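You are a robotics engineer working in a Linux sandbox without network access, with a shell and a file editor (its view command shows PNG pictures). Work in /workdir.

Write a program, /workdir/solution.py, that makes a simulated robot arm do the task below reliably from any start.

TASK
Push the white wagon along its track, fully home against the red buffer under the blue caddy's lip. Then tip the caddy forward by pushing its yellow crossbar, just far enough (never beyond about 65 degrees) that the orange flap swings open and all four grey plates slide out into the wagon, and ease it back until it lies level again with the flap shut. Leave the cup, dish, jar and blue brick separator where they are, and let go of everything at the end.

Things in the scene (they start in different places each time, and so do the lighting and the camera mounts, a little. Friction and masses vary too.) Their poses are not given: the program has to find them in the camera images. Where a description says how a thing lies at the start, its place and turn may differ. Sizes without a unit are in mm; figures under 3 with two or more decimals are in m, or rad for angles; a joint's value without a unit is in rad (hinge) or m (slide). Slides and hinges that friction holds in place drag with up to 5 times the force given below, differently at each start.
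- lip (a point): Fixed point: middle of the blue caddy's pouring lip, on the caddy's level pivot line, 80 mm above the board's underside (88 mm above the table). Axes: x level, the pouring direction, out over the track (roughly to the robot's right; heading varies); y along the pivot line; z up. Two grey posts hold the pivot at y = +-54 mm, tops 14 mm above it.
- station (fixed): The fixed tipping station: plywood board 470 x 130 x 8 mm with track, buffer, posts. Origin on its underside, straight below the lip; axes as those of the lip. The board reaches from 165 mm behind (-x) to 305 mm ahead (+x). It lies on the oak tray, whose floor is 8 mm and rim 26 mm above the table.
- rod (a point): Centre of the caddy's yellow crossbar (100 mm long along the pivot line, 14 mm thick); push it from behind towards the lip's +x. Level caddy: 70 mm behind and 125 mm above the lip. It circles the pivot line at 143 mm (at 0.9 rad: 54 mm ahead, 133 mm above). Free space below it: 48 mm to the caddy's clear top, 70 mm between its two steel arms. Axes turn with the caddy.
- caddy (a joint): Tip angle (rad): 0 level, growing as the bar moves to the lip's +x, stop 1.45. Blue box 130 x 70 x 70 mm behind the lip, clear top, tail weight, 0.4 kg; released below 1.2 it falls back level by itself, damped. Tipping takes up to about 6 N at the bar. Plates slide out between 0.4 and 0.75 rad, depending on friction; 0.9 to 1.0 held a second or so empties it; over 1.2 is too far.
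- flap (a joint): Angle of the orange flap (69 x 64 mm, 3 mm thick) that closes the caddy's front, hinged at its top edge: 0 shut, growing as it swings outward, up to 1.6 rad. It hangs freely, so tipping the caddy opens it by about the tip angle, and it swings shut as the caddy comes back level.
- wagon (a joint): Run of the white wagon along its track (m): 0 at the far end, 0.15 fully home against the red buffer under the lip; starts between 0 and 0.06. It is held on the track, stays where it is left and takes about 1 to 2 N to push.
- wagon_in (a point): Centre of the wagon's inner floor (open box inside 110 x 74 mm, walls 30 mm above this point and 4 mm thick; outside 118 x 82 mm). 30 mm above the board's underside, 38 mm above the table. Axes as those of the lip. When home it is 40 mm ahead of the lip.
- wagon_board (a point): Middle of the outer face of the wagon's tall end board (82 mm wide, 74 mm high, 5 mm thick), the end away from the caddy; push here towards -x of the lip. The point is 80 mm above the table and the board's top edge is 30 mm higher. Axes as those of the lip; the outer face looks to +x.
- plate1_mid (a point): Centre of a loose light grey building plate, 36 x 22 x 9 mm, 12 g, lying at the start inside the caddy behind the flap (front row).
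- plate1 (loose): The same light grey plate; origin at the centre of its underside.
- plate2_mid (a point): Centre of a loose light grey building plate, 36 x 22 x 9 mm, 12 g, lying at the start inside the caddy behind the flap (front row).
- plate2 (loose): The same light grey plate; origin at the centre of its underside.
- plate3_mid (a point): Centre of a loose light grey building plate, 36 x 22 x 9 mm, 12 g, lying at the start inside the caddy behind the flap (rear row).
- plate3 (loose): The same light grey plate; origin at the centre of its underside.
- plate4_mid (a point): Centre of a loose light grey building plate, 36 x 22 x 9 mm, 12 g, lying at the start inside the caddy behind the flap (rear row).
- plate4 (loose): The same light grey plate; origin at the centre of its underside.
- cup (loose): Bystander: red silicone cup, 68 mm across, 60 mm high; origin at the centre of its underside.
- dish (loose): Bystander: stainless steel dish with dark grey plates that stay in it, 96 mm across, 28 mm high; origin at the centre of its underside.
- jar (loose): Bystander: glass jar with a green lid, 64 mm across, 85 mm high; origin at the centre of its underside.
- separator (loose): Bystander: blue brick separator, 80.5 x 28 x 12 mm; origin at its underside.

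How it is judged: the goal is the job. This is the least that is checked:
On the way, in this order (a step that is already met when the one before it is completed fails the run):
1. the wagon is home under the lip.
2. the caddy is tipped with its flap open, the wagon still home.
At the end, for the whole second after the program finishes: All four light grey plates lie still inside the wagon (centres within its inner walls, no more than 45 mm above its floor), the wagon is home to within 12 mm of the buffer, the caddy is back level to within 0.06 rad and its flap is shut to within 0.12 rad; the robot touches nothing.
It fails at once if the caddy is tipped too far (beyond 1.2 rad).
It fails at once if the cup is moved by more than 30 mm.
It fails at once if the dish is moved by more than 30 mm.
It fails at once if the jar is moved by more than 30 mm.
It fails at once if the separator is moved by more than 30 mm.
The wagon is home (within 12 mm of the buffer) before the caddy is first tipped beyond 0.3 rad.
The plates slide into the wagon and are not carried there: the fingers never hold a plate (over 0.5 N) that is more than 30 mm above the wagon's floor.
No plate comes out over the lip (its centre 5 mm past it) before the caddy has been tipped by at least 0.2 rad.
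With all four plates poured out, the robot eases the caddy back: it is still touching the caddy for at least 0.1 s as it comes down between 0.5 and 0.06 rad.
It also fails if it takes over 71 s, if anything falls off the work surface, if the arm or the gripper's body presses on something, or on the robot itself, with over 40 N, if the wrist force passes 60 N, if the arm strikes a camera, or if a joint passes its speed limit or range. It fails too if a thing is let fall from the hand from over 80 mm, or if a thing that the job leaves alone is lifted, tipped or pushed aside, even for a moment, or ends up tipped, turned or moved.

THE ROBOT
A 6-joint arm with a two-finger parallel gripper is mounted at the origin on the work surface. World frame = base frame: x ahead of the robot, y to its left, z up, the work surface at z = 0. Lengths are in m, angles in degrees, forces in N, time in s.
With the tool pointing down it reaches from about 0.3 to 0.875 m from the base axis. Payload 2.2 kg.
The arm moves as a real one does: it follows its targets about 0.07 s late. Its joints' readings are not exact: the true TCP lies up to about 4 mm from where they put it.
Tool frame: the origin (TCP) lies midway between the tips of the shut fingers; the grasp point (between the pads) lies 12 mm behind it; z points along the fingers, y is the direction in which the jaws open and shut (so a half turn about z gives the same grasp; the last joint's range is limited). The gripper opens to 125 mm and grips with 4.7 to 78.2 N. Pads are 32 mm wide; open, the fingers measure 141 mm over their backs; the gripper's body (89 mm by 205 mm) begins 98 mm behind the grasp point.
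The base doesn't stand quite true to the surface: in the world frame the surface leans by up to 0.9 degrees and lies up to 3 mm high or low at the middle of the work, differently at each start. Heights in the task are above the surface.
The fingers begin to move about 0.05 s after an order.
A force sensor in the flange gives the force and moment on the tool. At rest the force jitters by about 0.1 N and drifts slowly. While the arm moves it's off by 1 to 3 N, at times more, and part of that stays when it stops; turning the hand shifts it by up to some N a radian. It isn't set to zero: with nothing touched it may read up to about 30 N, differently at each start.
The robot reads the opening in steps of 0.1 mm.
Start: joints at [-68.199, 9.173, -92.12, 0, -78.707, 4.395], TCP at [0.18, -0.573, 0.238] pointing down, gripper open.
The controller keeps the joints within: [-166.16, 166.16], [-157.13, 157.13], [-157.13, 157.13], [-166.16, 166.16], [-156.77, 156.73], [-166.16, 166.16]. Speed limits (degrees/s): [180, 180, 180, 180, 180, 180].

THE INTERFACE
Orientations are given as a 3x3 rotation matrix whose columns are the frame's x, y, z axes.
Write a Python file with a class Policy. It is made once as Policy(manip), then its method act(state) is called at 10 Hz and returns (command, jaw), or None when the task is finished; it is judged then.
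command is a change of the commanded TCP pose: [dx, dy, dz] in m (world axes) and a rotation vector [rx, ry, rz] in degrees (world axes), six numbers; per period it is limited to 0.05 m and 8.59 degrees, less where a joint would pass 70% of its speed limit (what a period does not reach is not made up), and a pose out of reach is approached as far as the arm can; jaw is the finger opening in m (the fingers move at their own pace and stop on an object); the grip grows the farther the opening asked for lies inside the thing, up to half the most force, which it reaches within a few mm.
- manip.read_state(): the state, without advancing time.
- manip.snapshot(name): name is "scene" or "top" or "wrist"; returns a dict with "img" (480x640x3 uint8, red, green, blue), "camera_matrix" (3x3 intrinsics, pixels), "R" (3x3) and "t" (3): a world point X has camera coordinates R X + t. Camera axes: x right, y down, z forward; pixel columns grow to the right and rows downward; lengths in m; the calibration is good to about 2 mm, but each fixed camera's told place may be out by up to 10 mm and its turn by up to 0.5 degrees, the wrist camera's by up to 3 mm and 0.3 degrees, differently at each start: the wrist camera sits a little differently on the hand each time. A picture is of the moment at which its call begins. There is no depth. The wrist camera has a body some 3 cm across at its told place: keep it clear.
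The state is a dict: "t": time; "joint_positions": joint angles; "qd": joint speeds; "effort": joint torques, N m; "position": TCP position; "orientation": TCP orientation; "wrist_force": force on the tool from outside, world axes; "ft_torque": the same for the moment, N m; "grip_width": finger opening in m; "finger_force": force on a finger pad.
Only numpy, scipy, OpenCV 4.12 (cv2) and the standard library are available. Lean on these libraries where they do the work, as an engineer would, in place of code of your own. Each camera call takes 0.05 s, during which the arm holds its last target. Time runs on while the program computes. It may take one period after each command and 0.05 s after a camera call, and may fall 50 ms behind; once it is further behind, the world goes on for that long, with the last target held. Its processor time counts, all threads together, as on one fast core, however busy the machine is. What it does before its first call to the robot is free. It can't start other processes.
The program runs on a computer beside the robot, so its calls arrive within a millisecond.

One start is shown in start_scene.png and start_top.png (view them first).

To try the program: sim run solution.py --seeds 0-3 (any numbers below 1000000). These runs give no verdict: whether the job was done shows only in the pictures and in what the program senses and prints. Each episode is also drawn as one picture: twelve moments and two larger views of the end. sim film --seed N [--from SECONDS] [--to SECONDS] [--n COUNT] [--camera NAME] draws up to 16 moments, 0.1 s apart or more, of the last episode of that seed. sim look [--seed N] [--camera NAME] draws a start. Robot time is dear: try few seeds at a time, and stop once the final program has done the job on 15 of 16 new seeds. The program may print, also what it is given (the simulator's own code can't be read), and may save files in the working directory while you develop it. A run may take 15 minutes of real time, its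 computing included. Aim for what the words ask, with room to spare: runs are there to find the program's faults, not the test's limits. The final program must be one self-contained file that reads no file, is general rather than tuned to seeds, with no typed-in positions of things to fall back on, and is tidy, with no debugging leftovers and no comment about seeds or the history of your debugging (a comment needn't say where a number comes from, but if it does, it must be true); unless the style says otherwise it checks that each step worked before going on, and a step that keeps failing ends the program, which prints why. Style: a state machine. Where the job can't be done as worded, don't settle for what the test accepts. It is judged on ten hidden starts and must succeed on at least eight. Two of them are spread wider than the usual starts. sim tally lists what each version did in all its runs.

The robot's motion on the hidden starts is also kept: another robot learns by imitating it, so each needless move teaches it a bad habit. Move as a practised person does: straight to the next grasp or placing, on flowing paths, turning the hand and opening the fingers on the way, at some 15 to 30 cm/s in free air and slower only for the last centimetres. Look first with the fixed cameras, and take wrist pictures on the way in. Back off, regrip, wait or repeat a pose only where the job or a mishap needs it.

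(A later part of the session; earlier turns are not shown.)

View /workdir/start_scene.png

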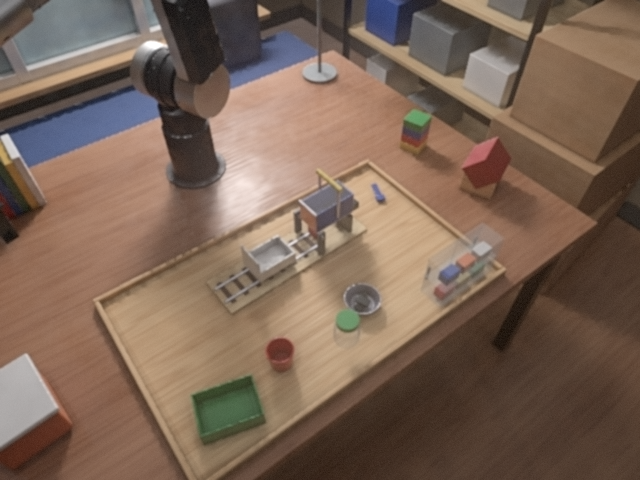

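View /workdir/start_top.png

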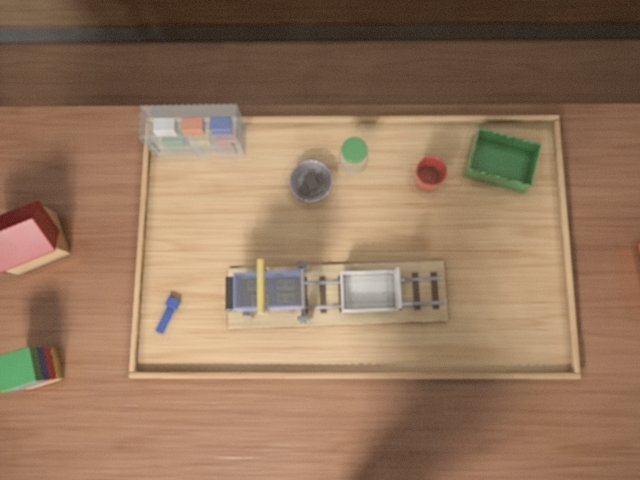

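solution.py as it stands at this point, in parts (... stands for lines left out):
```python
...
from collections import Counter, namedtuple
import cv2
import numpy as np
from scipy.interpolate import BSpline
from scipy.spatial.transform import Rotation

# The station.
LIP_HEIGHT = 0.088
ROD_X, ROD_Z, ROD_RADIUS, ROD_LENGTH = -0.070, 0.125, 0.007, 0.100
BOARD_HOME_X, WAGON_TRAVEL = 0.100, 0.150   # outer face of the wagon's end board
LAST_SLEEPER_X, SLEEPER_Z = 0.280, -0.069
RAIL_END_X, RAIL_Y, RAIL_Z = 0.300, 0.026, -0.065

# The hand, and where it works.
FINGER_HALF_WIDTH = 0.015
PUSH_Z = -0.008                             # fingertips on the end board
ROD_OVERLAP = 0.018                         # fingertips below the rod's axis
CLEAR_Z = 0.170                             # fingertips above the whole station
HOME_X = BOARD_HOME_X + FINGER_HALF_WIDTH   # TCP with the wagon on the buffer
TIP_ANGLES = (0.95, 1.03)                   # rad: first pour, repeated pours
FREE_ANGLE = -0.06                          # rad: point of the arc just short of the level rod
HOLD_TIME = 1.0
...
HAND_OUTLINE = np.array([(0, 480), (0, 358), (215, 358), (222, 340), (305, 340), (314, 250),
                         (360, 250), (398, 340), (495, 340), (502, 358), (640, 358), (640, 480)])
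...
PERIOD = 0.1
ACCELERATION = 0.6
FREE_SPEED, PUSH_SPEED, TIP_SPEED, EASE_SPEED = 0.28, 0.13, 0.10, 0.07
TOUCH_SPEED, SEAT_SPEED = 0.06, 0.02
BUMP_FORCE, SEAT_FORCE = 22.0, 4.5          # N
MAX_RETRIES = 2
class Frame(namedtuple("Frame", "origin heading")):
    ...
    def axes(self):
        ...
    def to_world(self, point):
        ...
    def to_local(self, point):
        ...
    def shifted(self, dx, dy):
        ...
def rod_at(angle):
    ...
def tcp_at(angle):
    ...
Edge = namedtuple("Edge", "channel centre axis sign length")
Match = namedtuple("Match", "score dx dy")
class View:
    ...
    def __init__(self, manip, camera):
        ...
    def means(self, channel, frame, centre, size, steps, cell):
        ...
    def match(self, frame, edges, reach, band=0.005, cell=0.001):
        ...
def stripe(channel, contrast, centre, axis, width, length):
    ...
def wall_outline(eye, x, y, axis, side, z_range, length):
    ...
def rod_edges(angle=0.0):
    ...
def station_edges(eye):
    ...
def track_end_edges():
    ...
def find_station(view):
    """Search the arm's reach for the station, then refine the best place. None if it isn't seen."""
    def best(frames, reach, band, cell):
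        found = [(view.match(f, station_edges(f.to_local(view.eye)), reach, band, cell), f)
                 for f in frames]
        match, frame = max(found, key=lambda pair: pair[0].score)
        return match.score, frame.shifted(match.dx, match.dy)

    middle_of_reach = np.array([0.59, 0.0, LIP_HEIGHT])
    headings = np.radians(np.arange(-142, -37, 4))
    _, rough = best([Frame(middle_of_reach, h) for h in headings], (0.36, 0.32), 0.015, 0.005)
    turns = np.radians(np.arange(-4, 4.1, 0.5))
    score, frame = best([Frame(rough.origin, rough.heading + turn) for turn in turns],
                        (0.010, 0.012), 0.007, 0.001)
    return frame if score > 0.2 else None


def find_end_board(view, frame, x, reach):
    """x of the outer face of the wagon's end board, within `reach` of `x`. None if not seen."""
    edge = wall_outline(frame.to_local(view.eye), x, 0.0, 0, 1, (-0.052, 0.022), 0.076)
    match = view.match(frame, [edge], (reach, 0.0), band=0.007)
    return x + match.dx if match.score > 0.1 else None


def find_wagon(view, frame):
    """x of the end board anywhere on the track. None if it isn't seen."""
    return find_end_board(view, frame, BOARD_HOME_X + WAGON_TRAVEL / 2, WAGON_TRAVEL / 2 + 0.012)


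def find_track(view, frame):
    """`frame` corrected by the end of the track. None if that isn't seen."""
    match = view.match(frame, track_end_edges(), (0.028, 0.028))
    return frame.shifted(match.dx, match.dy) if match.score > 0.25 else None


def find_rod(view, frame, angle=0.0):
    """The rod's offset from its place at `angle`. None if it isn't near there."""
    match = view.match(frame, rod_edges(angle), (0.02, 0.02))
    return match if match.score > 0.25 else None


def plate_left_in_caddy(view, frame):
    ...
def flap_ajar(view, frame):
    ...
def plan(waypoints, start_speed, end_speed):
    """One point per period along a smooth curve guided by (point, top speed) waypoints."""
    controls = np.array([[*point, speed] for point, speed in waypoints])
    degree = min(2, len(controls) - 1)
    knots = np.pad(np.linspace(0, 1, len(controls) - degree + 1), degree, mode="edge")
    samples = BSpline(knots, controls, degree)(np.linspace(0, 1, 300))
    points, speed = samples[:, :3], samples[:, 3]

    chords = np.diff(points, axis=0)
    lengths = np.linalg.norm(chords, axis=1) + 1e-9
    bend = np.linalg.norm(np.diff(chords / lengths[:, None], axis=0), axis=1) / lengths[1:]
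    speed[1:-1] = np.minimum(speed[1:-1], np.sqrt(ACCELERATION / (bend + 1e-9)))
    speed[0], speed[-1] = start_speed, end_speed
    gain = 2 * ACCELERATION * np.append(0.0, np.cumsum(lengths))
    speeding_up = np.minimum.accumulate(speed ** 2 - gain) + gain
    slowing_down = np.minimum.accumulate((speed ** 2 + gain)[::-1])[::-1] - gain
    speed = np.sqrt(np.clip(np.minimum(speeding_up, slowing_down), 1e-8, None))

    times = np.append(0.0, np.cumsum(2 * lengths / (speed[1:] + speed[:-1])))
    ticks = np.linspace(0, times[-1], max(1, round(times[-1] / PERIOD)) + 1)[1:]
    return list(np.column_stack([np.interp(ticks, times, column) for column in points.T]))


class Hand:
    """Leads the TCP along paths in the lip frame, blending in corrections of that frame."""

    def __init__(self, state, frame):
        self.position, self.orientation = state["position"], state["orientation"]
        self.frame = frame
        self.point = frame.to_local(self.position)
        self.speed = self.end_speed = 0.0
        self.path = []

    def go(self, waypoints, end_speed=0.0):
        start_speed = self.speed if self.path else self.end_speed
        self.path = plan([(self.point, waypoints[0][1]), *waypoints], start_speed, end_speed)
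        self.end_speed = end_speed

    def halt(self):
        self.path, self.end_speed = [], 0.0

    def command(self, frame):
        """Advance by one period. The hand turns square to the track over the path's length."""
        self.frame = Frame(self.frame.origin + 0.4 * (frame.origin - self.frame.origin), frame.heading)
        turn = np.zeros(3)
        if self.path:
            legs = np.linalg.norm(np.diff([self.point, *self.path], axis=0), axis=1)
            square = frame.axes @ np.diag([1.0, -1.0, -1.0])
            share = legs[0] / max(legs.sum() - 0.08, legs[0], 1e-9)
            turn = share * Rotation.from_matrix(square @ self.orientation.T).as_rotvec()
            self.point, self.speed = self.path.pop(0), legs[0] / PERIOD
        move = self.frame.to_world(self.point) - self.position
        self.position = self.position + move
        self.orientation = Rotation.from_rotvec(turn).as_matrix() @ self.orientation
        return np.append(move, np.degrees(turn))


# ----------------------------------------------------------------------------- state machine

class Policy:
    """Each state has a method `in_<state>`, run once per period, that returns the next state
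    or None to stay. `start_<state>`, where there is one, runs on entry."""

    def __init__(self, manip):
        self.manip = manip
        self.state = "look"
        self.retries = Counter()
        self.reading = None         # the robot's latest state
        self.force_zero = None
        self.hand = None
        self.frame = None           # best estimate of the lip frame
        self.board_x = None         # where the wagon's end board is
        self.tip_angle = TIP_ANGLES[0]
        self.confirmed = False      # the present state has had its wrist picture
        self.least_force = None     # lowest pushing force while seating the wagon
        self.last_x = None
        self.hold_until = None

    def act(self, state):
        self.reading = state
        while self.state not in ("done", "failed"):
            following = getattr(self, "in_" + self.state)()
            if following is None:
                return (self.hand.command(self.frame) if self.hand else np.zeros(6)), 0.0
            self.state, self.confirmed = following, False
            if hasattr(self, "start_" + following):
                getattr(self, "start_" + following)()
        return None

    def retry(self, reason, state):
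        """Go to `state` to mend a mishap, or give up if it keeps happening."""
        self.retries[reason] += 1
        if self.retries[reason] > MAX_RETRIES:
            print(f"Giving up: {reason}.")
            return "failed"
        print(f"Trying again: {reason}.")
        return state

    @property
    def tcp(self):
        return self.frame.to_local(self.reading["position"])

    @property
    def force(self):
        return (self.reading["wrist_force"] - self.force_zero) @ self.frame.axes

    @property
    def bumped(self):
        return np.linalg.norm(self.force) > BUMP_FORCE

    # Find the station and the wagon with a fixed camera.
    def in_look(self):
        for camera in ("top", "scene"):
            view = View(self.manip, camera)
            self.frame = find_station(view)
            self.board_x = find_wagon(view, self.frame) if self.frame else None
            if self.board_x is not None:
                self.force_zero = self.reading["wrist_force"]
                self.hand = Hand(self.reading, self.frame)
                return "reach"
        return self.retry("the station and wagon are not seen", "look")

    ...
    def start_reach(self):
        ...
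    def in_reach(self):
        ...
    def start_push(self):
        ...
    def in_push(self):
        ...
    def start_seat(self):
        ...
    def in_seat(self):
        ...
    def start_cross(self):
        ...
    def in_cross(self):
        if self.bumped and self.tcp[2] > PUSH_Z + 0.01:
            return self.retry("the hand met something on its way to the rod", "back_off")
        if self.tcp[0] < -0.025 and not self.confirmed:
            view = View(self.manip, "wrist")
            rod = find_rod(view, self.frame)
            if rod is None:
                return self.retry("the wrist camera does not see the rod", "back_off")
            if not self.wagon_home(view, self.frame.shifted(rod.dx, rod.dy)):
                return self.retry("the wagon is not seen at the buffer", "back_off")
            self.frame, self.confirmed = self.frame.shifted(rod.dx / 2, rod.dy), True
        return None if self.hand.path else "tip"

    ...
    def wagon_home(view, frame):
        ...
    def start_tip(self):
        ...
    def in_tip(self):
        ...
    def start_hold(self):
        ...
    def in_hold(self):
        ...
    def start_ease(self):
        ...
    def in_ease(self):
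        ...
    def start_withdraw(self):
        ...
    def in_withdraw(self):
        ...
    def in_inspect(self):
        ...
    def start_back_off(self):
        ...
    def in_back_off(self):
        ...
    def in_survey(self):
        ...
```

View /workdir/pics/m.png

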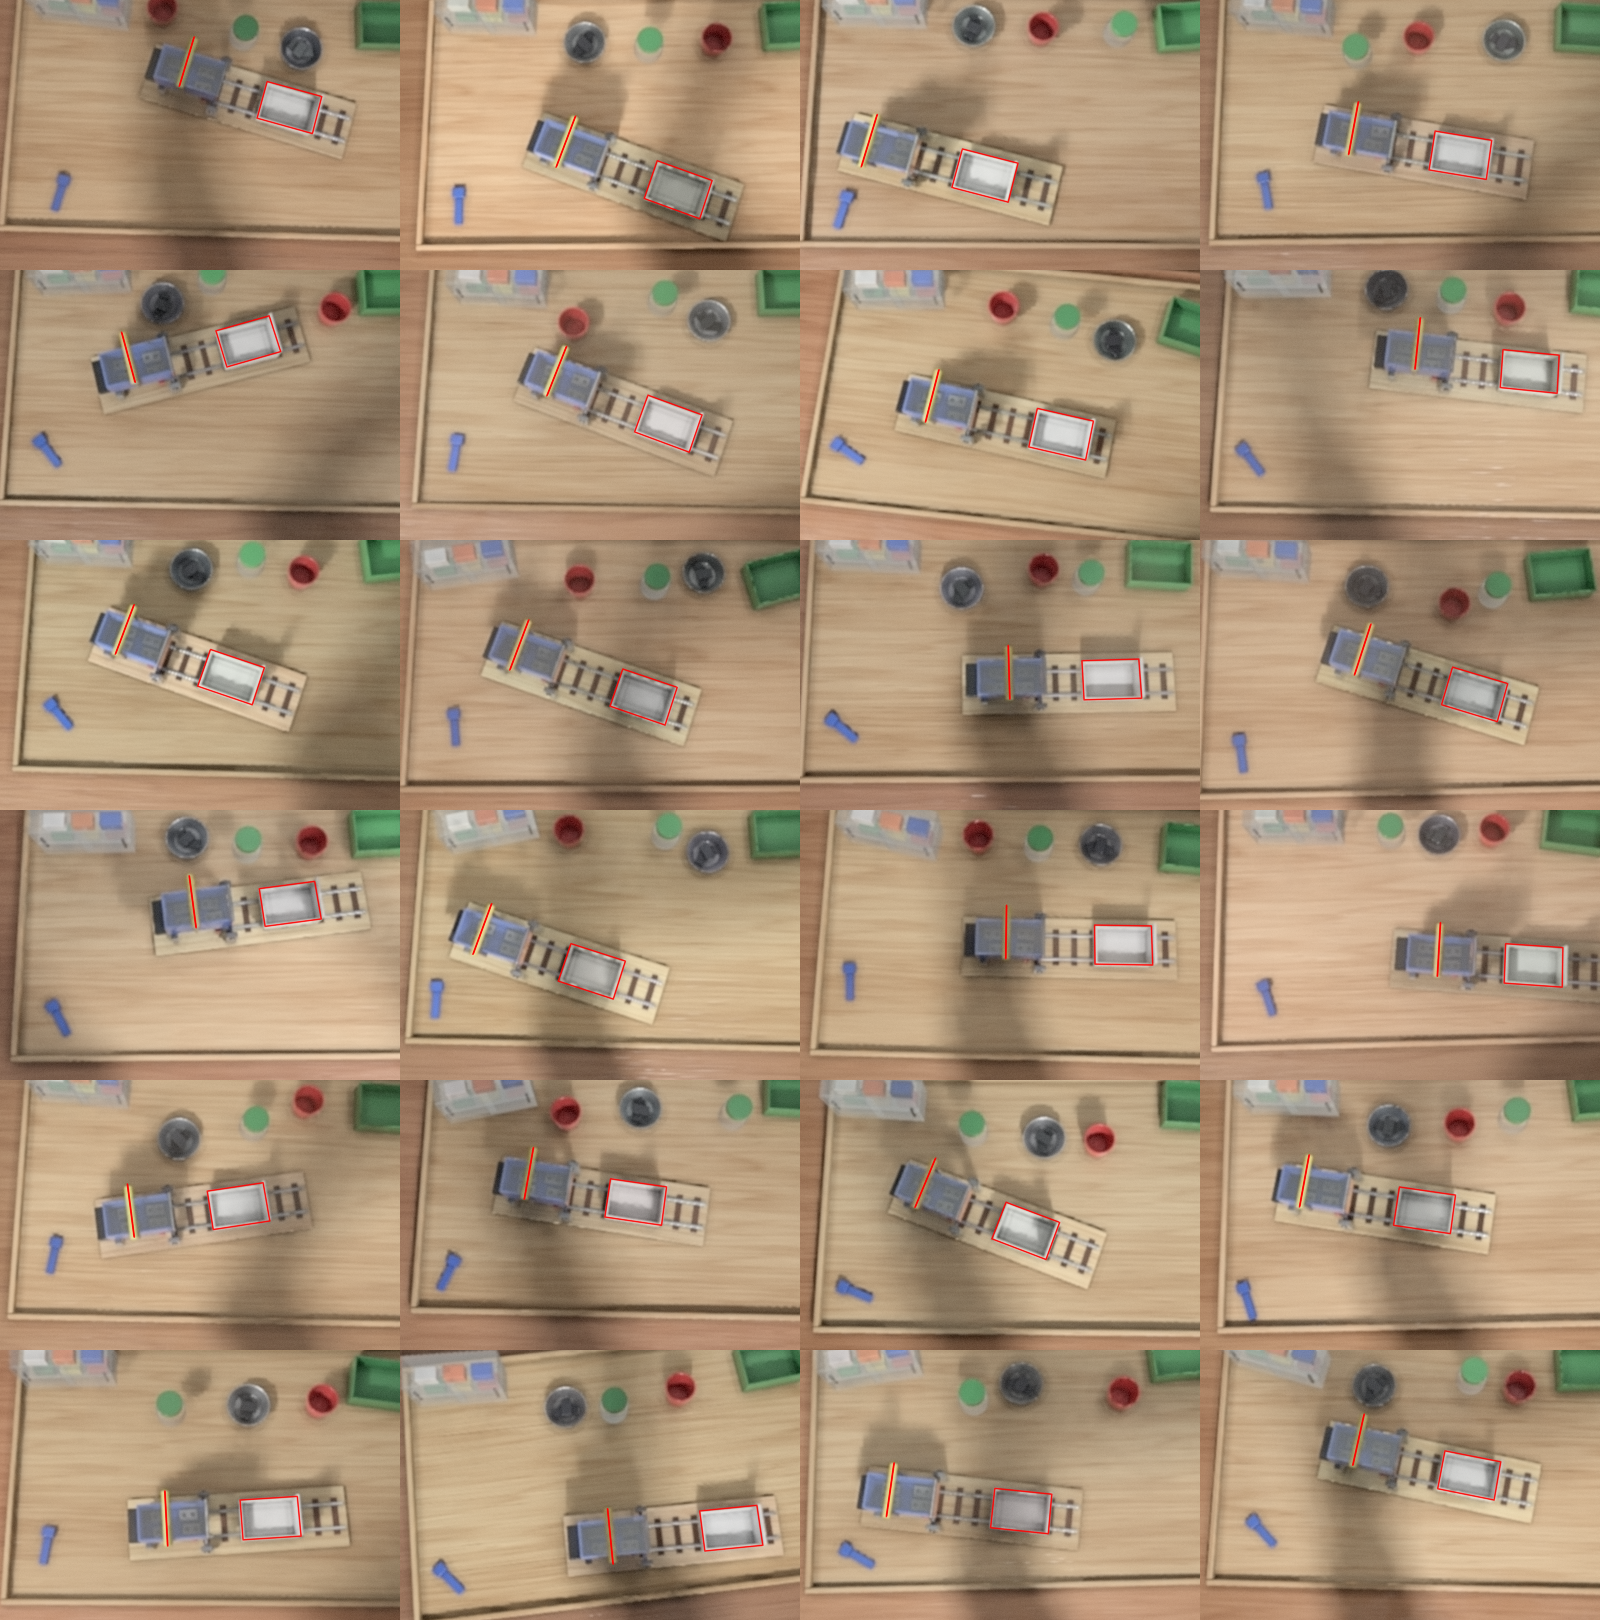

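```bash
cd /workdir; python3 - <<'E'
s=open('solution.py').read()
def rep(a,b):
    global s
    assert s.count(a)==1,a
    s=s.replace(a,b)
rep('LAST_SLEEPER_X, SLEEPER_Z = 0.280, -0.069','LAST_SLEEPER_X, SLEEPER_Z, SLEEPER_PITCH = 0.280, -0.069, 0.040')
rep('score > 0.2 else','score > 0.25 else')
rep('def find_end_board(view, frame, x, reach):','def find_end_board(view, frame, x, reach, band=0.007):')
rep('(reach, 0.0), band=0.007)','(reach, 0.0), band)')
rep('match.score > 0.1 else','match.score > 0.08 else')
rep('''    """x of the end board anywhere on the track. None if it isn't seen."""
    return find_end_board(view, frame, BOARD_HOME_X + WAGON_TRAVEL / 2, WAGON_TRAVEL / 2 + 0.012)
''','''    """x of the end board anywhere on the track. None if it isn't seen.
    The first search averages over a whole sleeper pitch, which cancels the sleepers' edges."""
    x = find_end_board(view, frame, BOARD_HOME_X + WAGON_TRAVEL / 2, WAGON_TRAVEL / 2 + 0.012,
                       SLEEPER_PITCH)
    return None if x is None else find_end_board(view, frame, x, 0.010)
''')
rep('''(0.02, 0.02))
    return match if match.score > 0.25''','''(0.02, 0.028))
    return match if match.score > 0.17''')
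rep('self.tcp[0] < -0.025','self.tcp[0] < -0.055')
rep('''        for camera in ("top", "scene"):
            view = View(self.manip, camera)
            self.frame = find_station(view)
            self.board_x = find_wagon(view, self.frame) if self.frame else None
            if self.board_x is not None:
                self.force_zero = self.reading["wrist_force"]
                self.hand = Hand(self.reading, self.frame)
                return "reach"
        return self.retry("the station and wagon are not seen", "look")
''','''        view = View(self.manip, "top")
        self.frame = find_station(view)
        self.board_x = find_wagon(view, self.frame) if self.frame else None
        if self.board_x is None:
            return self.retry("the station and wagon are not seen", "look")
        self.force_zero = self.reading["wrist_force"]
        self.hand = Hand(self.reading, self.frame)
        return "reach"
''')
rep('with a fixed camera','with the top camera')
open('solution.py','w').write(s)
E
cat > dev/wrap.py <<'E'

import pickle,time
np.set_printoptions(precision=4,suppress=True,linewidth=200)
Base=Policy
_m=View.match; REC=[]
def _mm(*a,**k):
    r=_m(*a,**k); REC.append(r); return r
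View.match=_mm
class Spy:
    def __init__(s,m,p): s.m=m; s.p=p; s.shots=[]
    def snapshot(s,n):
        d=s.m.snapshot(n); s.shots.append(dict(d,name=n,tag=s.p.state,st=s.p.reading,frame=tuple(s.p.frame) if s.p.frame else None)); return d
class Policy(Base):
    def __init__(s,m):
        super().__init__(Spy(m,s)); s.log=[]
    def act(s,st):
        a=s.state; r=super().act(st)
        if s.hand: s.log.append((st,s.state,s.hand.position.copy(),tuple(s.frame),s.tcp,s.force))
        if a!=s.state or REC:
            print(round(st['t'],2),s.state,s.tcp,s.force.round(1),[np.round(x,3).tolist() for x in REC[-3:]], (s.frame.origin,round(np.degrees(s.frame.heading),1),round(s.board_x,3)) if a=='look' else ''); REC.clear()
        if r is None:
            s.manip.snapshot('scene'); s.manip.snapshot('top')
            pickle.dump((s.log,s.manip.shots),open('/workdir/data/r_%d.pkl'%time.time_ns(),'wb'))
        return r
E
cat solution.py dev/wrap.py > dev/logged.py; sim run dev/logged.py --seeds 1-3
```

```text
seed 1: ran (14.25 s)
  peaks (forces smoothed over 0.04 s; joint_speed as a share of its limit): {'wrist_N': 9.58, 'joint_speed': 0.17}
  printed:
    0.0 reach [ 0.6021 -0.5553  0.1503] [0. 0. 0.] [[0.287, 0.0, 0.005], [0.308, 0.045, 0.0], [0.246, 0.0, 0.0]] (array([0.5092, 0.1781, 0.088 ]), np.float64(-71.0), np.float64(0.22))
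    2.25 reach [ 0.3246 -0.1112  0.1003] [-0.4  1.6 -0.6] [[0.36, 0.011, 0.002]] 
    3.5 push [ 0.2439 -0.0015 -0.0086] [-0.6  0.5 -1.7] [] 
    4.5 seat [ 0.1228 -0.0008 -0.0077] [-0.5 -0.4  1. ] [] 
    5.0 cross [ 0.115  -0.0007 -0.0077] [ 9.2 -0.5 -0.9] [] 
    6.5 cross [-0.0702  0.0009  0.1723] [-0.2  0.5  0.3] [[0.267, 0.0, -0.001], [0.301, -0.001, 0.0]] 
    7.25 tip [-0.1036 -0.002   0.1016] [-0.7 -0.4 -0.8] [] 
    8.85 hold [ 0.0392 -0.0016  0.1118] [0.5 0.9 0.7] [] 
    9.45 hold [ 0.0396 -0.0015  0.1111] [-1.2 -0.6  1.1] [[0.292, 0.0, 0.001]] 
    9.9 ease [ 0.0391 -0.0014  0.1113] [-1.4 -0.6  0.6] [] 
    12.0 withdraw [-0.0943  0.0003  0.1056] [1.9 0.8 0. ] [] 
    Done: the wagon is home and the caddy is empty and level.
    12.8 done [-0.1057 -0.0001  0.1899] [-0.   0.4  0.5] [[0.289, 0.0, -0.001], [0.282, 0.0, 0.0]] 
seed 2: ran (14.12 s, 0.07 s of it while the program computed)
  peaks (forces smoothed over 0.04 s; joint_speed as a share of its limit): {'wrist_N': 9.34, 'joint_speed': 0.27}
  printed:
    0.0 reach [ 0.7849 -0.2216  0.1448] [0. 0. 0.] [[0.302, 0.0, 0.004], [0.323, 0.057, 0.0], [0.275, -0.001, 0.0]] (array([0.626 , 0.1146, 0.088 ]), np.float64(-107.5), np.float64(0.231))
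    2.12 reach [ 0.3591 -0.0186  0.0975] [ 0.5 -0.8 -0.5] [[0.29, 0.002, -0.014]] 
    3.17 push [ 0.2599  0.0021 -0.0023] [ 0.7  0.3 -0.3] [] 
    4.27 seat [ 0.1272  0.003  -0.0022] [ 1.8 -0.2  1.7] [] 
    4.87 cross [ 0.115   0.003  -0.0021] [9.2 1.4 3.1] [] 
    6.37 cross [-0.0657  0.0012  0.176 ] [-1.4 -1.2  0.6] [[0.328, -0.001, 0.002], [0.296, -0.002, 0.0]] 
    7.12 tip [-0.0984  0.0007  0.1059] [ 0.2  0.1 -0.9] [] 
    8.72 hold [0.0436 0.0015 0.1172] [ 0.7 -1.1 -1.8] [] 
    9.32 hold [0.0444 0.0023 0.1169] [ 0.1 -1.5 -0.1] [[0.335, 0.005, 0.0]] 
    9.77 ease [0.0437 0.0024 0.1173] [-0.2 -1.7  0.1] [] 
    11.87 withdraw [-0.0909  0.0021  0.1101] [-1.6  1.7 -0.4] [] 
    Done: the wagon is home and the caddy is empty and level.
    12.67 done [-0.1015  0.0028  0.1956] [ 1.6 -0.3  0.9] [[0.373, 0.0, -0.001], [0.23, -0.001, 0.0]] 
seed 3: ran (13.75 s)
  peaks (forces smoothed over 0.04 s; joint_speed as a share of its limit): {'wrist_N': 11.75, 'joint_speed': 0.22}
  printed:
    0.0 reach [ 0.6587 -0.3177  0.1503] [0. 0. 0.] [[0.318, 0.001, 0.004], [0.28, 0.022, 0.0], [0.222, 0.001, 0.0]] (array([0.4573, 0.105 , 0.088 ]), np.float64(-86.5), np.float64(0.198))
    1.65 reach [ 0.3808 -0.0942  0.1125] [ 0.4 -1.4  0. ] [[0.394, -0.006, -0.002]] 
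    3.0 push [ 0.223  -0.0014 -0.0075] [ 0.6 -0.1 -1.3] [] 
    3.9 seat [ 0.1232 -0.0007 -0.0075] [ 2.8 -1.2  3.2] [] 
    4.5 cross [ 0.115  -0.0007 -0.0076] [11.5 -1.2  2.9] [] 
    6.0 cross [-0.0721  0.0066  0.171 ] [-0.1 -2.1 -0.4] [[0.324, 0.003, -0.008], [0.318, -0.004, 0.0]] 
    6.75 tip [-0.1031 -0.002   0.1013] [-0.9  0.9 -1.1] [] 
    8.35 hold [ 0.0394 -0.002   0.1119] [ 1.   0.5 -0. ] [] 
    8.95 hold [ 0.0399 -0.0014  0.1114] [-0.8 -1.1  0. ] [[0.363, 0.003, 0.002]] 
    9.4 ease [ 0.0394 -0.0013  0.1116] [-0.8 -1.5 -0.4] [] 
    11.5 withdraw [-0.0946 -0.001   0.105 ] [ 1.2 -0.4 -0.6] [] 
    Done: the wagon is home and the caddy is empty and level.
    12.3 done [-0.1055 -0.0002  0.1899] [ 0.6 -0.2  0.4] [[0.348, 0.001, 0.004], [0.26, -0.002, 0.0]] 
seed 1 drawn, picture: /workdir/pics/film_6_1.png
seed 2 drawn, picture: /workdir/pics/film_6_2.png
seed 3 drawn, picture: /workdir/pics/film_6_3.png
3 run
```

```bash
cd /workdir; cat > dev/t4.py <<'E'
import pickle,glob,numpy as np
np.set_printoptions(precision=4,suppress=True,linewidth=200)
fs=sorted(glob.glob('data/r_*'))
for f in fs[-3:]:
    log,shots=pickle.load(open(f,'rb'))
    for l in log[:6]: print(round(l[0]['t'],2),l[0]['position'],l[2],l[0]['joint_positions'],l[0]['qd'].round(1))
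    print()
for i,l in enumerate(log[1:],1):
    dt=l[0]['t']-log[i-1][0]['t']
    print(round(l[0]['t'],2),l[1],l[4],l[5].round(1),'v',round(np.linalg.norm(l[0]['position']-log[i-1][0]['position'])/dt,3),round(np.linalg.norm(l[2]-log[i-1][2])*10,3))
E
python3 dev/t4.py
```

View /workdir/pics/film_6_2.png

```text
0.0 [ 0.1805 -0.5719  0.2383] [ 0.183  -0.5682  0.2379] [-68.1866   9.1743 -92.1254   0.1448 -78.7298   4.3946] [-0.   0.   0.   0.1 -0.  -0.1]
0.15 [ 0.1806 -0.5716  0.2386] [ 0.1874 -0.5618  0.2373] [-68.1526   9.0903 -92.1845   0.1201 -78.7126   4.5864] [ 2.  -3.3 -2.5 -0.8  0.1  4.4]
0.25 [ 0.1837 -0.5678  0.2393] [ 0.1959 -0.5495  0.2361] [-67.7018   8.5727 -92.6905   0.0693 -78.6074   5.2064] [ 6.4 -6.6 -8.1 -0.2  1.5  8. ]
0.35 [ 0.1889 -0.5591  0.2378] [ 0.2079 -0.532   0.2343] [-66.8727   7.7356 -93.79     0.0099 -78.3865   6.3775] [ 12.  -11.7 -15.2  -0.8   2.2  15.3]
0.45 [ 0.199  -0.5442  0.236 ] [ 0.2231 -0.51    0.2321] [-65.3663   6.3353 -95.5096   0.0071 -78.1215   8.294 ] [ 17.8 -16.7 -20.1   0.3   3.   22.8]
0.55 [ 0.2125 -0.5249  0.2344] [ 0.239  -0.4869  0.2296] [-63.3131   4.5186 -97.6307   0.0052 -77.7907  10.9461] [ 23.5 -19.9 -23.3   0.1   3.4  30. ]

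0.0 [ 0.1802 -0.572   0.2383] [ 0.1835 -0.5681  0.238 ] [-68.2031   9.1743 -92.1253   0.1358 -78.7316   4.3946] [-0.   0.  -0.1 -0.   0.1  0.1]
0.15 [ 0.1804 -0.5717  0.2386] [ 0.1883 -0.5626  0.2375] [-68.1556   9.0947 -92.1804   0.1061 -78.7157   4.5573] [ 2.4 -3.1 -2.3 -0.7  0.2  4. ]
0.25 [ 0.1845 -0.5678  0.2395] [ 0.1978 -0.5514  0.2366] [-67.6342   8.6221 -92.6213   0.0798 -78.6384   5.0459] [ 6.6 -5.5 -6.7 -0.   1.5  5.9]
0.35 [ 0.1902 -0.5603  0.2382] [ 0.2114 -0.5355  0.2352] [-66.8      7.9383 -93.5299   0.     -78.4449   5.932 ] [ 12.2  -9.6 -12.8  -0.9   1.6  11.8]
0.45 [ 0.2016 -0.5466  0.2366] [ 0.2286 -0.5153  0.2334] [-65.2276   6.7658 -94.9829  -0.0016 -78.2187   7.4132] [ 18.7 -14.1 -17.    0.2   2.7  17.7]
0.55 [ 0.217  -0.5288  0.2353] [ 0.2467 -0.4941  0.2315] [-63.0767   5.2479 -96.7622  -0.0003 -77.9461   9.4648] [ 24.3 -16.5 -19.2   0.2   3.1  23.3]

0.0 [ 0.1786 -0.5673  0.2328] [ 0.1817 -0.5638  0.2325] [-68.1909   9.1749 -92.713    0.1438 -78.7      4.3952] [-0.  -0.   0.   0.1  0.1 -0.1]
0.22 [ 0.1787 -0.5671  0.2331] [ 0.1868 -0.558   0.232 ] [-68.1484   9.1023 -92.763    0.1135 -78.6895   4.68  ] [ 2.3 -2.8 -1.6 -0.9 -0.4  6.2]
0.32 [ 0.1829 -0.5645  0.2352] [ 0.1968 -0.5467  0.231 ] [-67.6475   8.658  -93.0396   0.0718 -78.6312   5.5555] [ 6.9 -5.9 -4.7 -0.4  1.7 11.1]
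0.42 [ 0.1898 -0.5585  0.236 ] [ 0.211  -0.5307  0.2296] [-66.7559   7.934  -93.7671  -0.0054 -78.4162   7.1842] [ 12.6 -10.  -11.6  -0.6   1.9  21.2]
0.52 [ 0.2016 -0.5454  0.2351] [ 0.2288 -0.5105  0.2277] [-65.1724   6.7701 -95.1427  -0.0066 -78.1825   9.8392] [ 18.6 -13.7 -16.5   0.3   2.7  31.4]
0.62 [ 0.2173 -0.5277  0.2336] [ 0.2474 -0.4893  0.2256] [-62.9973   5.2837 -96.9069  -0.0069 -77.8844  13.4782] [ 24.9 -16.2 -19.2  -0.3   3.1  41. ]

0.22 reach [ 0.7846 -0.2216  0.1451] [ 1.  -0.9 -0.3] v 0.002 0.078
0.32 reach [ 0.7808 -0.2183  0.1472] [ 1.1 -0.6 -0.6] v 0.054 0.151
0.42 reach [ 0.773  -0.2136  0.148 ] [ 2.8 -1.1 -1.2] v 0.092 0.214
0.52 reach [ 0.757  -0.2062  0.1471] [ 3.1 -0.6 -0.7] v 0.177 0.27
0.62 reach [ 0.7354 -0.1967  0.1456] [ 1.2 -1.3 -0.3] v 0.237 0.282
0.72 reach [ 0.7096 -0.1851  0.1439] [0.6 0.4 1.1] v 0.283 0.282
0.82 reach [ 0.6835 -0.1735  0.1421] [0.5 0.1 1.8] v 0.286 0.281
0.92 reach [ 0.6578 -0.1621  0.14  ] [1.9 0.1 0.2] v 0.282 0.281
1.02 reach [ 0.6323 -0.1508  0.1378] [0.9 0.  1. ] v 0.281 0.28
1.12 reach [ 0.6068 -0.1395  0.1354] [0.9 0.2 0.8] v 0.28 0.279
1.22 reach [ 0.5814 -0.1283  0.1328] [ 2.2 -1.1  0.4] v 0.279 0.278
1.32 reach [ 0.5561 -0.1171  0.1301] [ 2.8 -0.7 -0.5] v 0.278 0.277
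1.42 reach [ 0.5309 -0.106   0.1272] [ 1.9  0.9 -2.8] v 0.277 0.275
1.52 reach [ 0.5059 -0.095   0.1241] [ 0.1  0.8 -1.1] v 0.275 0.273
1.62 reach [ 0.4812 -0.0837  0.1216] [ 0.6  0.3 -0.6] v 0.273 0.271
1.72 reach [ 0.4565 -0.073   0.1177] [ 1.7  0.2 -1. ] v 0.271 0.268
1.82 reach [ 0.4318 -0.0639  0.1123] [-0.2 -0.4 -1.5] v 0.269 0.265
1.92 reach [ 0.4078 -0.0533  0.1079] [ 2.  -1.5  1.7] v 0.266 0.261
2.02 reach [ 0.3842 -0.0428  0.1031] [ 0.6 -2.1  0. ] v 0.263 0.257
2.12 reach [ 0.3591 -0.0186  0.0975] [ 0.5 -0.8 -0.5] v 0.259 0.228
2.27 reach [ 0.339  -0.011   0.0908] [ 8.5 -2.   1.2] v 0.15 0.216
2.37 reach [ 0.3169 -0.0057  0.0841] [-1.4 -1.9  0.9] v 0.238 0.163
2.47 reach [ 0.2995 -0.0018  0.0741] [-0.1 -0.5 -0.6] v 0.204 0.109
2.57 reach [0.2889 0.0018 0.065 ] [ 0.  -0.3  0.4] v 0.144 0.11
2.67 reach [0.2852 0.0045 0.0567] [ 0.5 -0.5  0.9] v 0.095 0.168
2.77 reach [0.2853 0.0042 0.044 ] [ 0.9 -0.8  0.7] v 0.127 0.169
2.87 reach [0.2827 0.0026 0.026 ] [ 1.8 -1.6  0.1] v 0.183 0.136
2.97 reach [0.2772 0.0012 0.0101] [ 2.5 -0.4 -0.2] v 0.168 0.101
3.07 reach [0.2689 0.0013 0.0007] [ 1.6 -0.9 -0.9] v 0.126 0.072
3.17 push [ 0.2599  0.0021 -0.0023] [ 0.7  0.3 -0.3] v 0.095 0.091
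3.27 push [ 0.2525  0.0019 -0.0027] [ 2.7 -0.2  0. ] v 0.074 0.13
3.37 push [ 0.2432  0.0015 -0.0028] [ 5.5 -1.  -0.5] v 0.093 0.131
3.47 push [ 0.2295  0.0017 -0.0027] [ 4.  -3.4  0.9] v 0.137 0.131
3.57 push [ 0.2162  0.0019 -0.0025] [ 3.7 -2.7  0.8] v 0.134 0.131
3.67 push [ 0.2025  0.0022 -0.0025] [ 5.4 -2.2  1. ] v 0.137 0.131
3.77 push [ 0.1892  0.0023 -0.0024] [ 3.7 -3.4  0.8] v 0.133 0.131
3.87 push [ 0.176   0.0025 -0.0023] [ 4.4 -2.3  1.9] v 0.132 0.131
3.97 push [ 0.1628  0.0027 -0.0022] [ 3.8 -1.8  1.2] v 0.132 0.131
4.07 push [ 0.1497  0.0028 -0.0022] [ 4.1 -0.5  1. ] v 0.131 0.111
4.17 push [ 0.1369  0.0029 -0.0022] [ 3.6 -3.6  2. ] v 0.128 0.051
4.27 seat [ 0.1272  0.003  -0.0022] [ 1.8 -0.2  1.7] v 0.097 0.016
4.37 seat [ 0.124   0.003  -0.0022] [ 3.1 -0.4  2.1] v 0.032 0.019
4.47 seat [ 0.1234  0.003  -0.0022] [ 3.6 -0.1  2.3] v 0.006 0.019
4.57 seat [ 0.1217  0.003  -0.0022] [3.3 0.1 2.2] v 0.017 0.019
4.67 seat [ 0.1197  0.003  -0.0021] [3.7 0.2 2.5] v 0.019 0.019
4.77 seat [ 0.1176  0.003  -0.0021] [3.4 0.5 2.1] v 0.021 0.019
4.87 cross [ 0.115   0.003  -0.0021] [9.2 1.4 3.1] v 0.002 0.04
4.97 cross [ 0.115  0.003 -0.002] [9.1 1.3 2.7] v 0.001 0.088
5.07 cross [ 0.1157  0.0027 -0.0018] [-0.9 -0.5 -1.4] v 0.008 0.102
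5.17 cross [0.1246 0.0016 0.0023] [ 2.2 -0.5 -2.1] v 0.098 0.149
5.27 cross [0.1308 0.0007 0.0124] [ 1.5  0.3 -1.3] v 0.119 0.185
5.37 cross [0.1324 0.0003 0.0288] [ 1.  -1.4 -2.1] v 0.164 0.227
5.47 cross [0.1291 0.0019 0.0493] [ 4.  -0.3 -0.6] v 0.209 0.274
5.57 cross [0.118  0.002  0.0709] [ 2.  -2.  -0.3] v 0.243 0.277
5.67 cross [0.1007 0.0026 0.0935] [ 2.2 -0.1 -1. ] v 0.284 0.278
5.77 cross [0.0816 0.0026 0.1142] [ 2.9 -0.   0.9] v 0.282 0.278
5.87 cross [0.0611 0.003  0.1339] [ 4.3 -0.4  0.4] v 0.284 0.277
5.97 cross [0.0389 0.003  0.1504] [ 1.7 -2.   0.3] v 0.276 0.277
6.07 cross [0.0147 0.0032 0.1638] [ 2.4 -2.   1.8] v 0.277 0.277
6.17 cross [-0.0116  0.0034  0.173 ] [ 2.1 -0.7  1.3] v 0.278 0.277
6.27 cross [-0.0391  0.0034  0.1771] [3.8 0.1 0.8] v 0.278 0.239
6.37 cross [-0.0657  0.0012  0.176 ] [-1.4 -1.2  0.6] v 0.271 0.181
6.52 cross [-0.0856 -0.0008  0.17  ] [ 6.7 -2.   0.2] v 0.139 0.133
6.62 cross [-0.1012  0.0019  0.1643] [ 0.5 -0.8  0.2] v 0.169 0.125
6.72 cross [-0.1093  0.0018  0.1526] [-0.3  0.4 -1.5] v 0.142 0.16
6.82 cross [-0.1129  0.0032  0.1408] [-1.3  1.3  2.5] v 0.124 0.143
6.92 cross [-0.1106  0.002   0.1242] [ 1.  -0.2  1. ] v 0.169 0.089
7.02 cross [-0.1055  0.0002  0.1106] [ 0.5 -0.4 -1. ] v 0.146 0.07
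7.12 tip [-0.0984  0.0007  0.1059] [ 0.2  0.1 -0.9] v 0.085 0.061
7.22 tip [-0.0923  0.0021  0.1088] [ 1.2 -0.9 -0.6] v 0.069 0.07
7.32 tip [-0.0895  0.0035  0.1133] [-1.6 -1.6 -3. ] v 0.055 0.093
7.42 tip [-0.083   0.0034  0.117 ] [-3.8  0.4 -1.7] v 0.075 0.1
7.52 tip [-0.0737  0.0034  0.1214] [-4.2  1.  -0.3] v 0.103 0.1
7.62 tip [-0.0635  0.0033  0.1253] [-3.3  0.4  2.4] v 0.109 0.1
7.72 tip [-0.0534  0.0033  0.1283] [-4.1 -0.1  2.6] v 0.106 0.1
7.82 tip [-0.0432  0.0033  0.1304] [-3.7 -1.   5. ] v 0.105 0.1
7.92 tip [-0.0324  0.0031  0.131 ] [-2.7  0.4  3.7] v 0.108 0.1
8.02 tip [-0.0215  0.0026  0.131 ] [-2.5  1.5  3.3] v 0.109 0.1
8.12 tip [-0.0111  0.0018  0.1304] [-2.6  0.4  2.2] v 0.105 0.1
8.22 tip [-0.0012  0.0015  0.1294] [-1.8  0.   0.3] v 0.099 0.1
8.32 tip [0.0085 0.0015 0.1281] [-2.1 -0.3  0.1] v 0.098 0.1
8.42 tip [0.0181 0.0015 0.1261] [-1.5 -0.1  0.1] v 0.098 0.1
8.52 tip [0.0276 0.0015 0.1234] [-1.  -1.6  0.5] v 0.099 0.087
8.62 tip [0.0367 0.0015 0.1201] [-0.4 -2.1 -0.9] v 0.097 0.03
8.72 hold [0.0436 0.0015 0.1172] [ 0.7 -1.1 -1.8] v 0.075 0.0
8.82 hold [0.0448 0.0019 0.1168] [ 0.1 -1.2 -0.7] v 0.013 0.0
8.92 hold [0.0444 0.0022 0.117 ] [-0.6 -1.5  0. ] v 0.005 0.0
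9.02 hold [0.0446 0.0022 0.1169] [-0.2 -1.4  0. ] v 0.002 0.0
9.12 hold [0.0445 0.0022 0.1169] [-0.7 -1.4  0.4] v 0.001 0.0
9.22 hold [0.0445 0.0022 0.1169] [-0.3 -1.5 -0.4] v 0.0 0.0
9.32 hold [0.0444 0.0023 0.1169] [ 0.1 -1.5 -0.1] v 0.001 0.0
9.47 hold [0.044  0.0024 0.1171] [-0.2 -1.6  0.1] v 0.003 0.0
9.57 hold [0.0438 0.0024 0.1172] [-0.1 -1.7  0.2] v 0.002 0.0
9.67 hold [0.0437 0.0024 0.1173] [-0.2 -1.9  0.1] v 0.001 0.0
9.77 ease [0.0437 0.0024 0.1173] [-0.2 -1.7  0.1] v 0.0 0.031
9.87 ease [0.0431 0.0027 0.1177] [ 1.2 -1.7 -1.1] v 0.007 0.07
9.97 ease [0.0386 0.0035 0.12  ] [ 1.8 -0.9 -0.3] v 0.051 0.071
10.07 ease [0.0314 0.0035 0.1228] [ 0.5 -0.9  0.1] v 0.078 0.071
10.17 ease [0.0243 0.0035 0.1251] [ 0.5 -0.  -0.1] v 0.074 0.071
10.27 ease [0.0176 0.0034 0.1268] [ 0.7  0.6 -0.4] v 0.07 0.071
10.37 ease [0.0108 0.0034 0.1283] [ 0.7  0.6 -0. ] v 0.07 0.071
10.47 ease [0.0039 0.0034 0.1294] [ 0.1  0.6 -0.6] v 0.07 0.071
10.57 ease [-0.003   0.0032  0.1302] [-0.1  1.3 -0.7] v 0.069 0.071
10.67 ease [-0.01    0.003   0.1307] [-1.   1.7 -0.7] v 0.07 0.071
10.77 ease [-0.0171  0.0028  0.1308] [-0.4  1.7 -0.3] v 0.07 0.071
10.87 ease [-0.0241  0.0027  0.1306] [-0.1  1.4 -0.4] v 0.071 0.071
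10.97 ease [-0.0312  0.0026  0.13  ] [-1.   1.4 -0.4] v 0.071 0.071
11.07 ease [-0.0382  0.0025  0.1291] [-0.3  1.1 -0.1] v 0.071 0.071
11.17 ease [-0.0451  0.0025  0.1279] [-1.   1.  -0.6] v 0.07 0.071
11.27 ease [-0.0519  0.0023  0.1264] [-1.1  1.6 -0.8] v 0.07 0.071
11.37 ease [-0.0585  0.002   0.1246] [-0.1  1.7 -1. ] v 0.068 0.071
11.47 ease [-0.0651  0.0019  0.1224] [-0.7  1.8 -0.8] v 0.07 0.071
11.57 ease [-0.0719  0.002   0.1197] [-0.9  1.3 -1.3] v 0.073 0.071
11.67 ease [-0.0784  0.002   0.1168] [-0.9  1.4 -1.6] v 0.071 0.071
11.77 ease [-0.0848  0.0021  0.1135] [-1.4  1.1 -0.4] v 0.071 0.07
11.87 withdraw [-0.0909  0.0021  0.1101] [-1.6  1.7 -0.4] v 0.071 0.067
11.97 withdraw [-0.0955  0.0013  0.1073] [ 1.  -0.2 -0.7] v 0.054 0.102
12.07 withdraw [-0.1017  0.0015  0.112 ] [ 0.8 -0.1 -2.1] v 0.078 0.154
12.17 withdraw [-0.1059  0.0022  0.1246] [-0.7  0.2 -2.5] v 0.132 0.17
12.27 withdraw [-0.1068  0.0025  0.1412] [ 1.6  0.9 -0.6] v 0.166 0.179
12.37 withdraw [-0.1066  0.0025  0.1598] [ 0.4 -1.2 -0.6] v 0.186 0.144
12.47 withdraw [-0.1061  0.0023  0.1776] [ 1.9 -0.4  0.4] v 0.178 0.087
12.57 withdraw [-0.1039  0.0028  0.1902] [1.  0.1 0.3] v 0.128 0.029
12.67 done [-0.1015  0.0028  0.1956] [ 1.6 -0.3  0.9] v 0.059 0.0
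```

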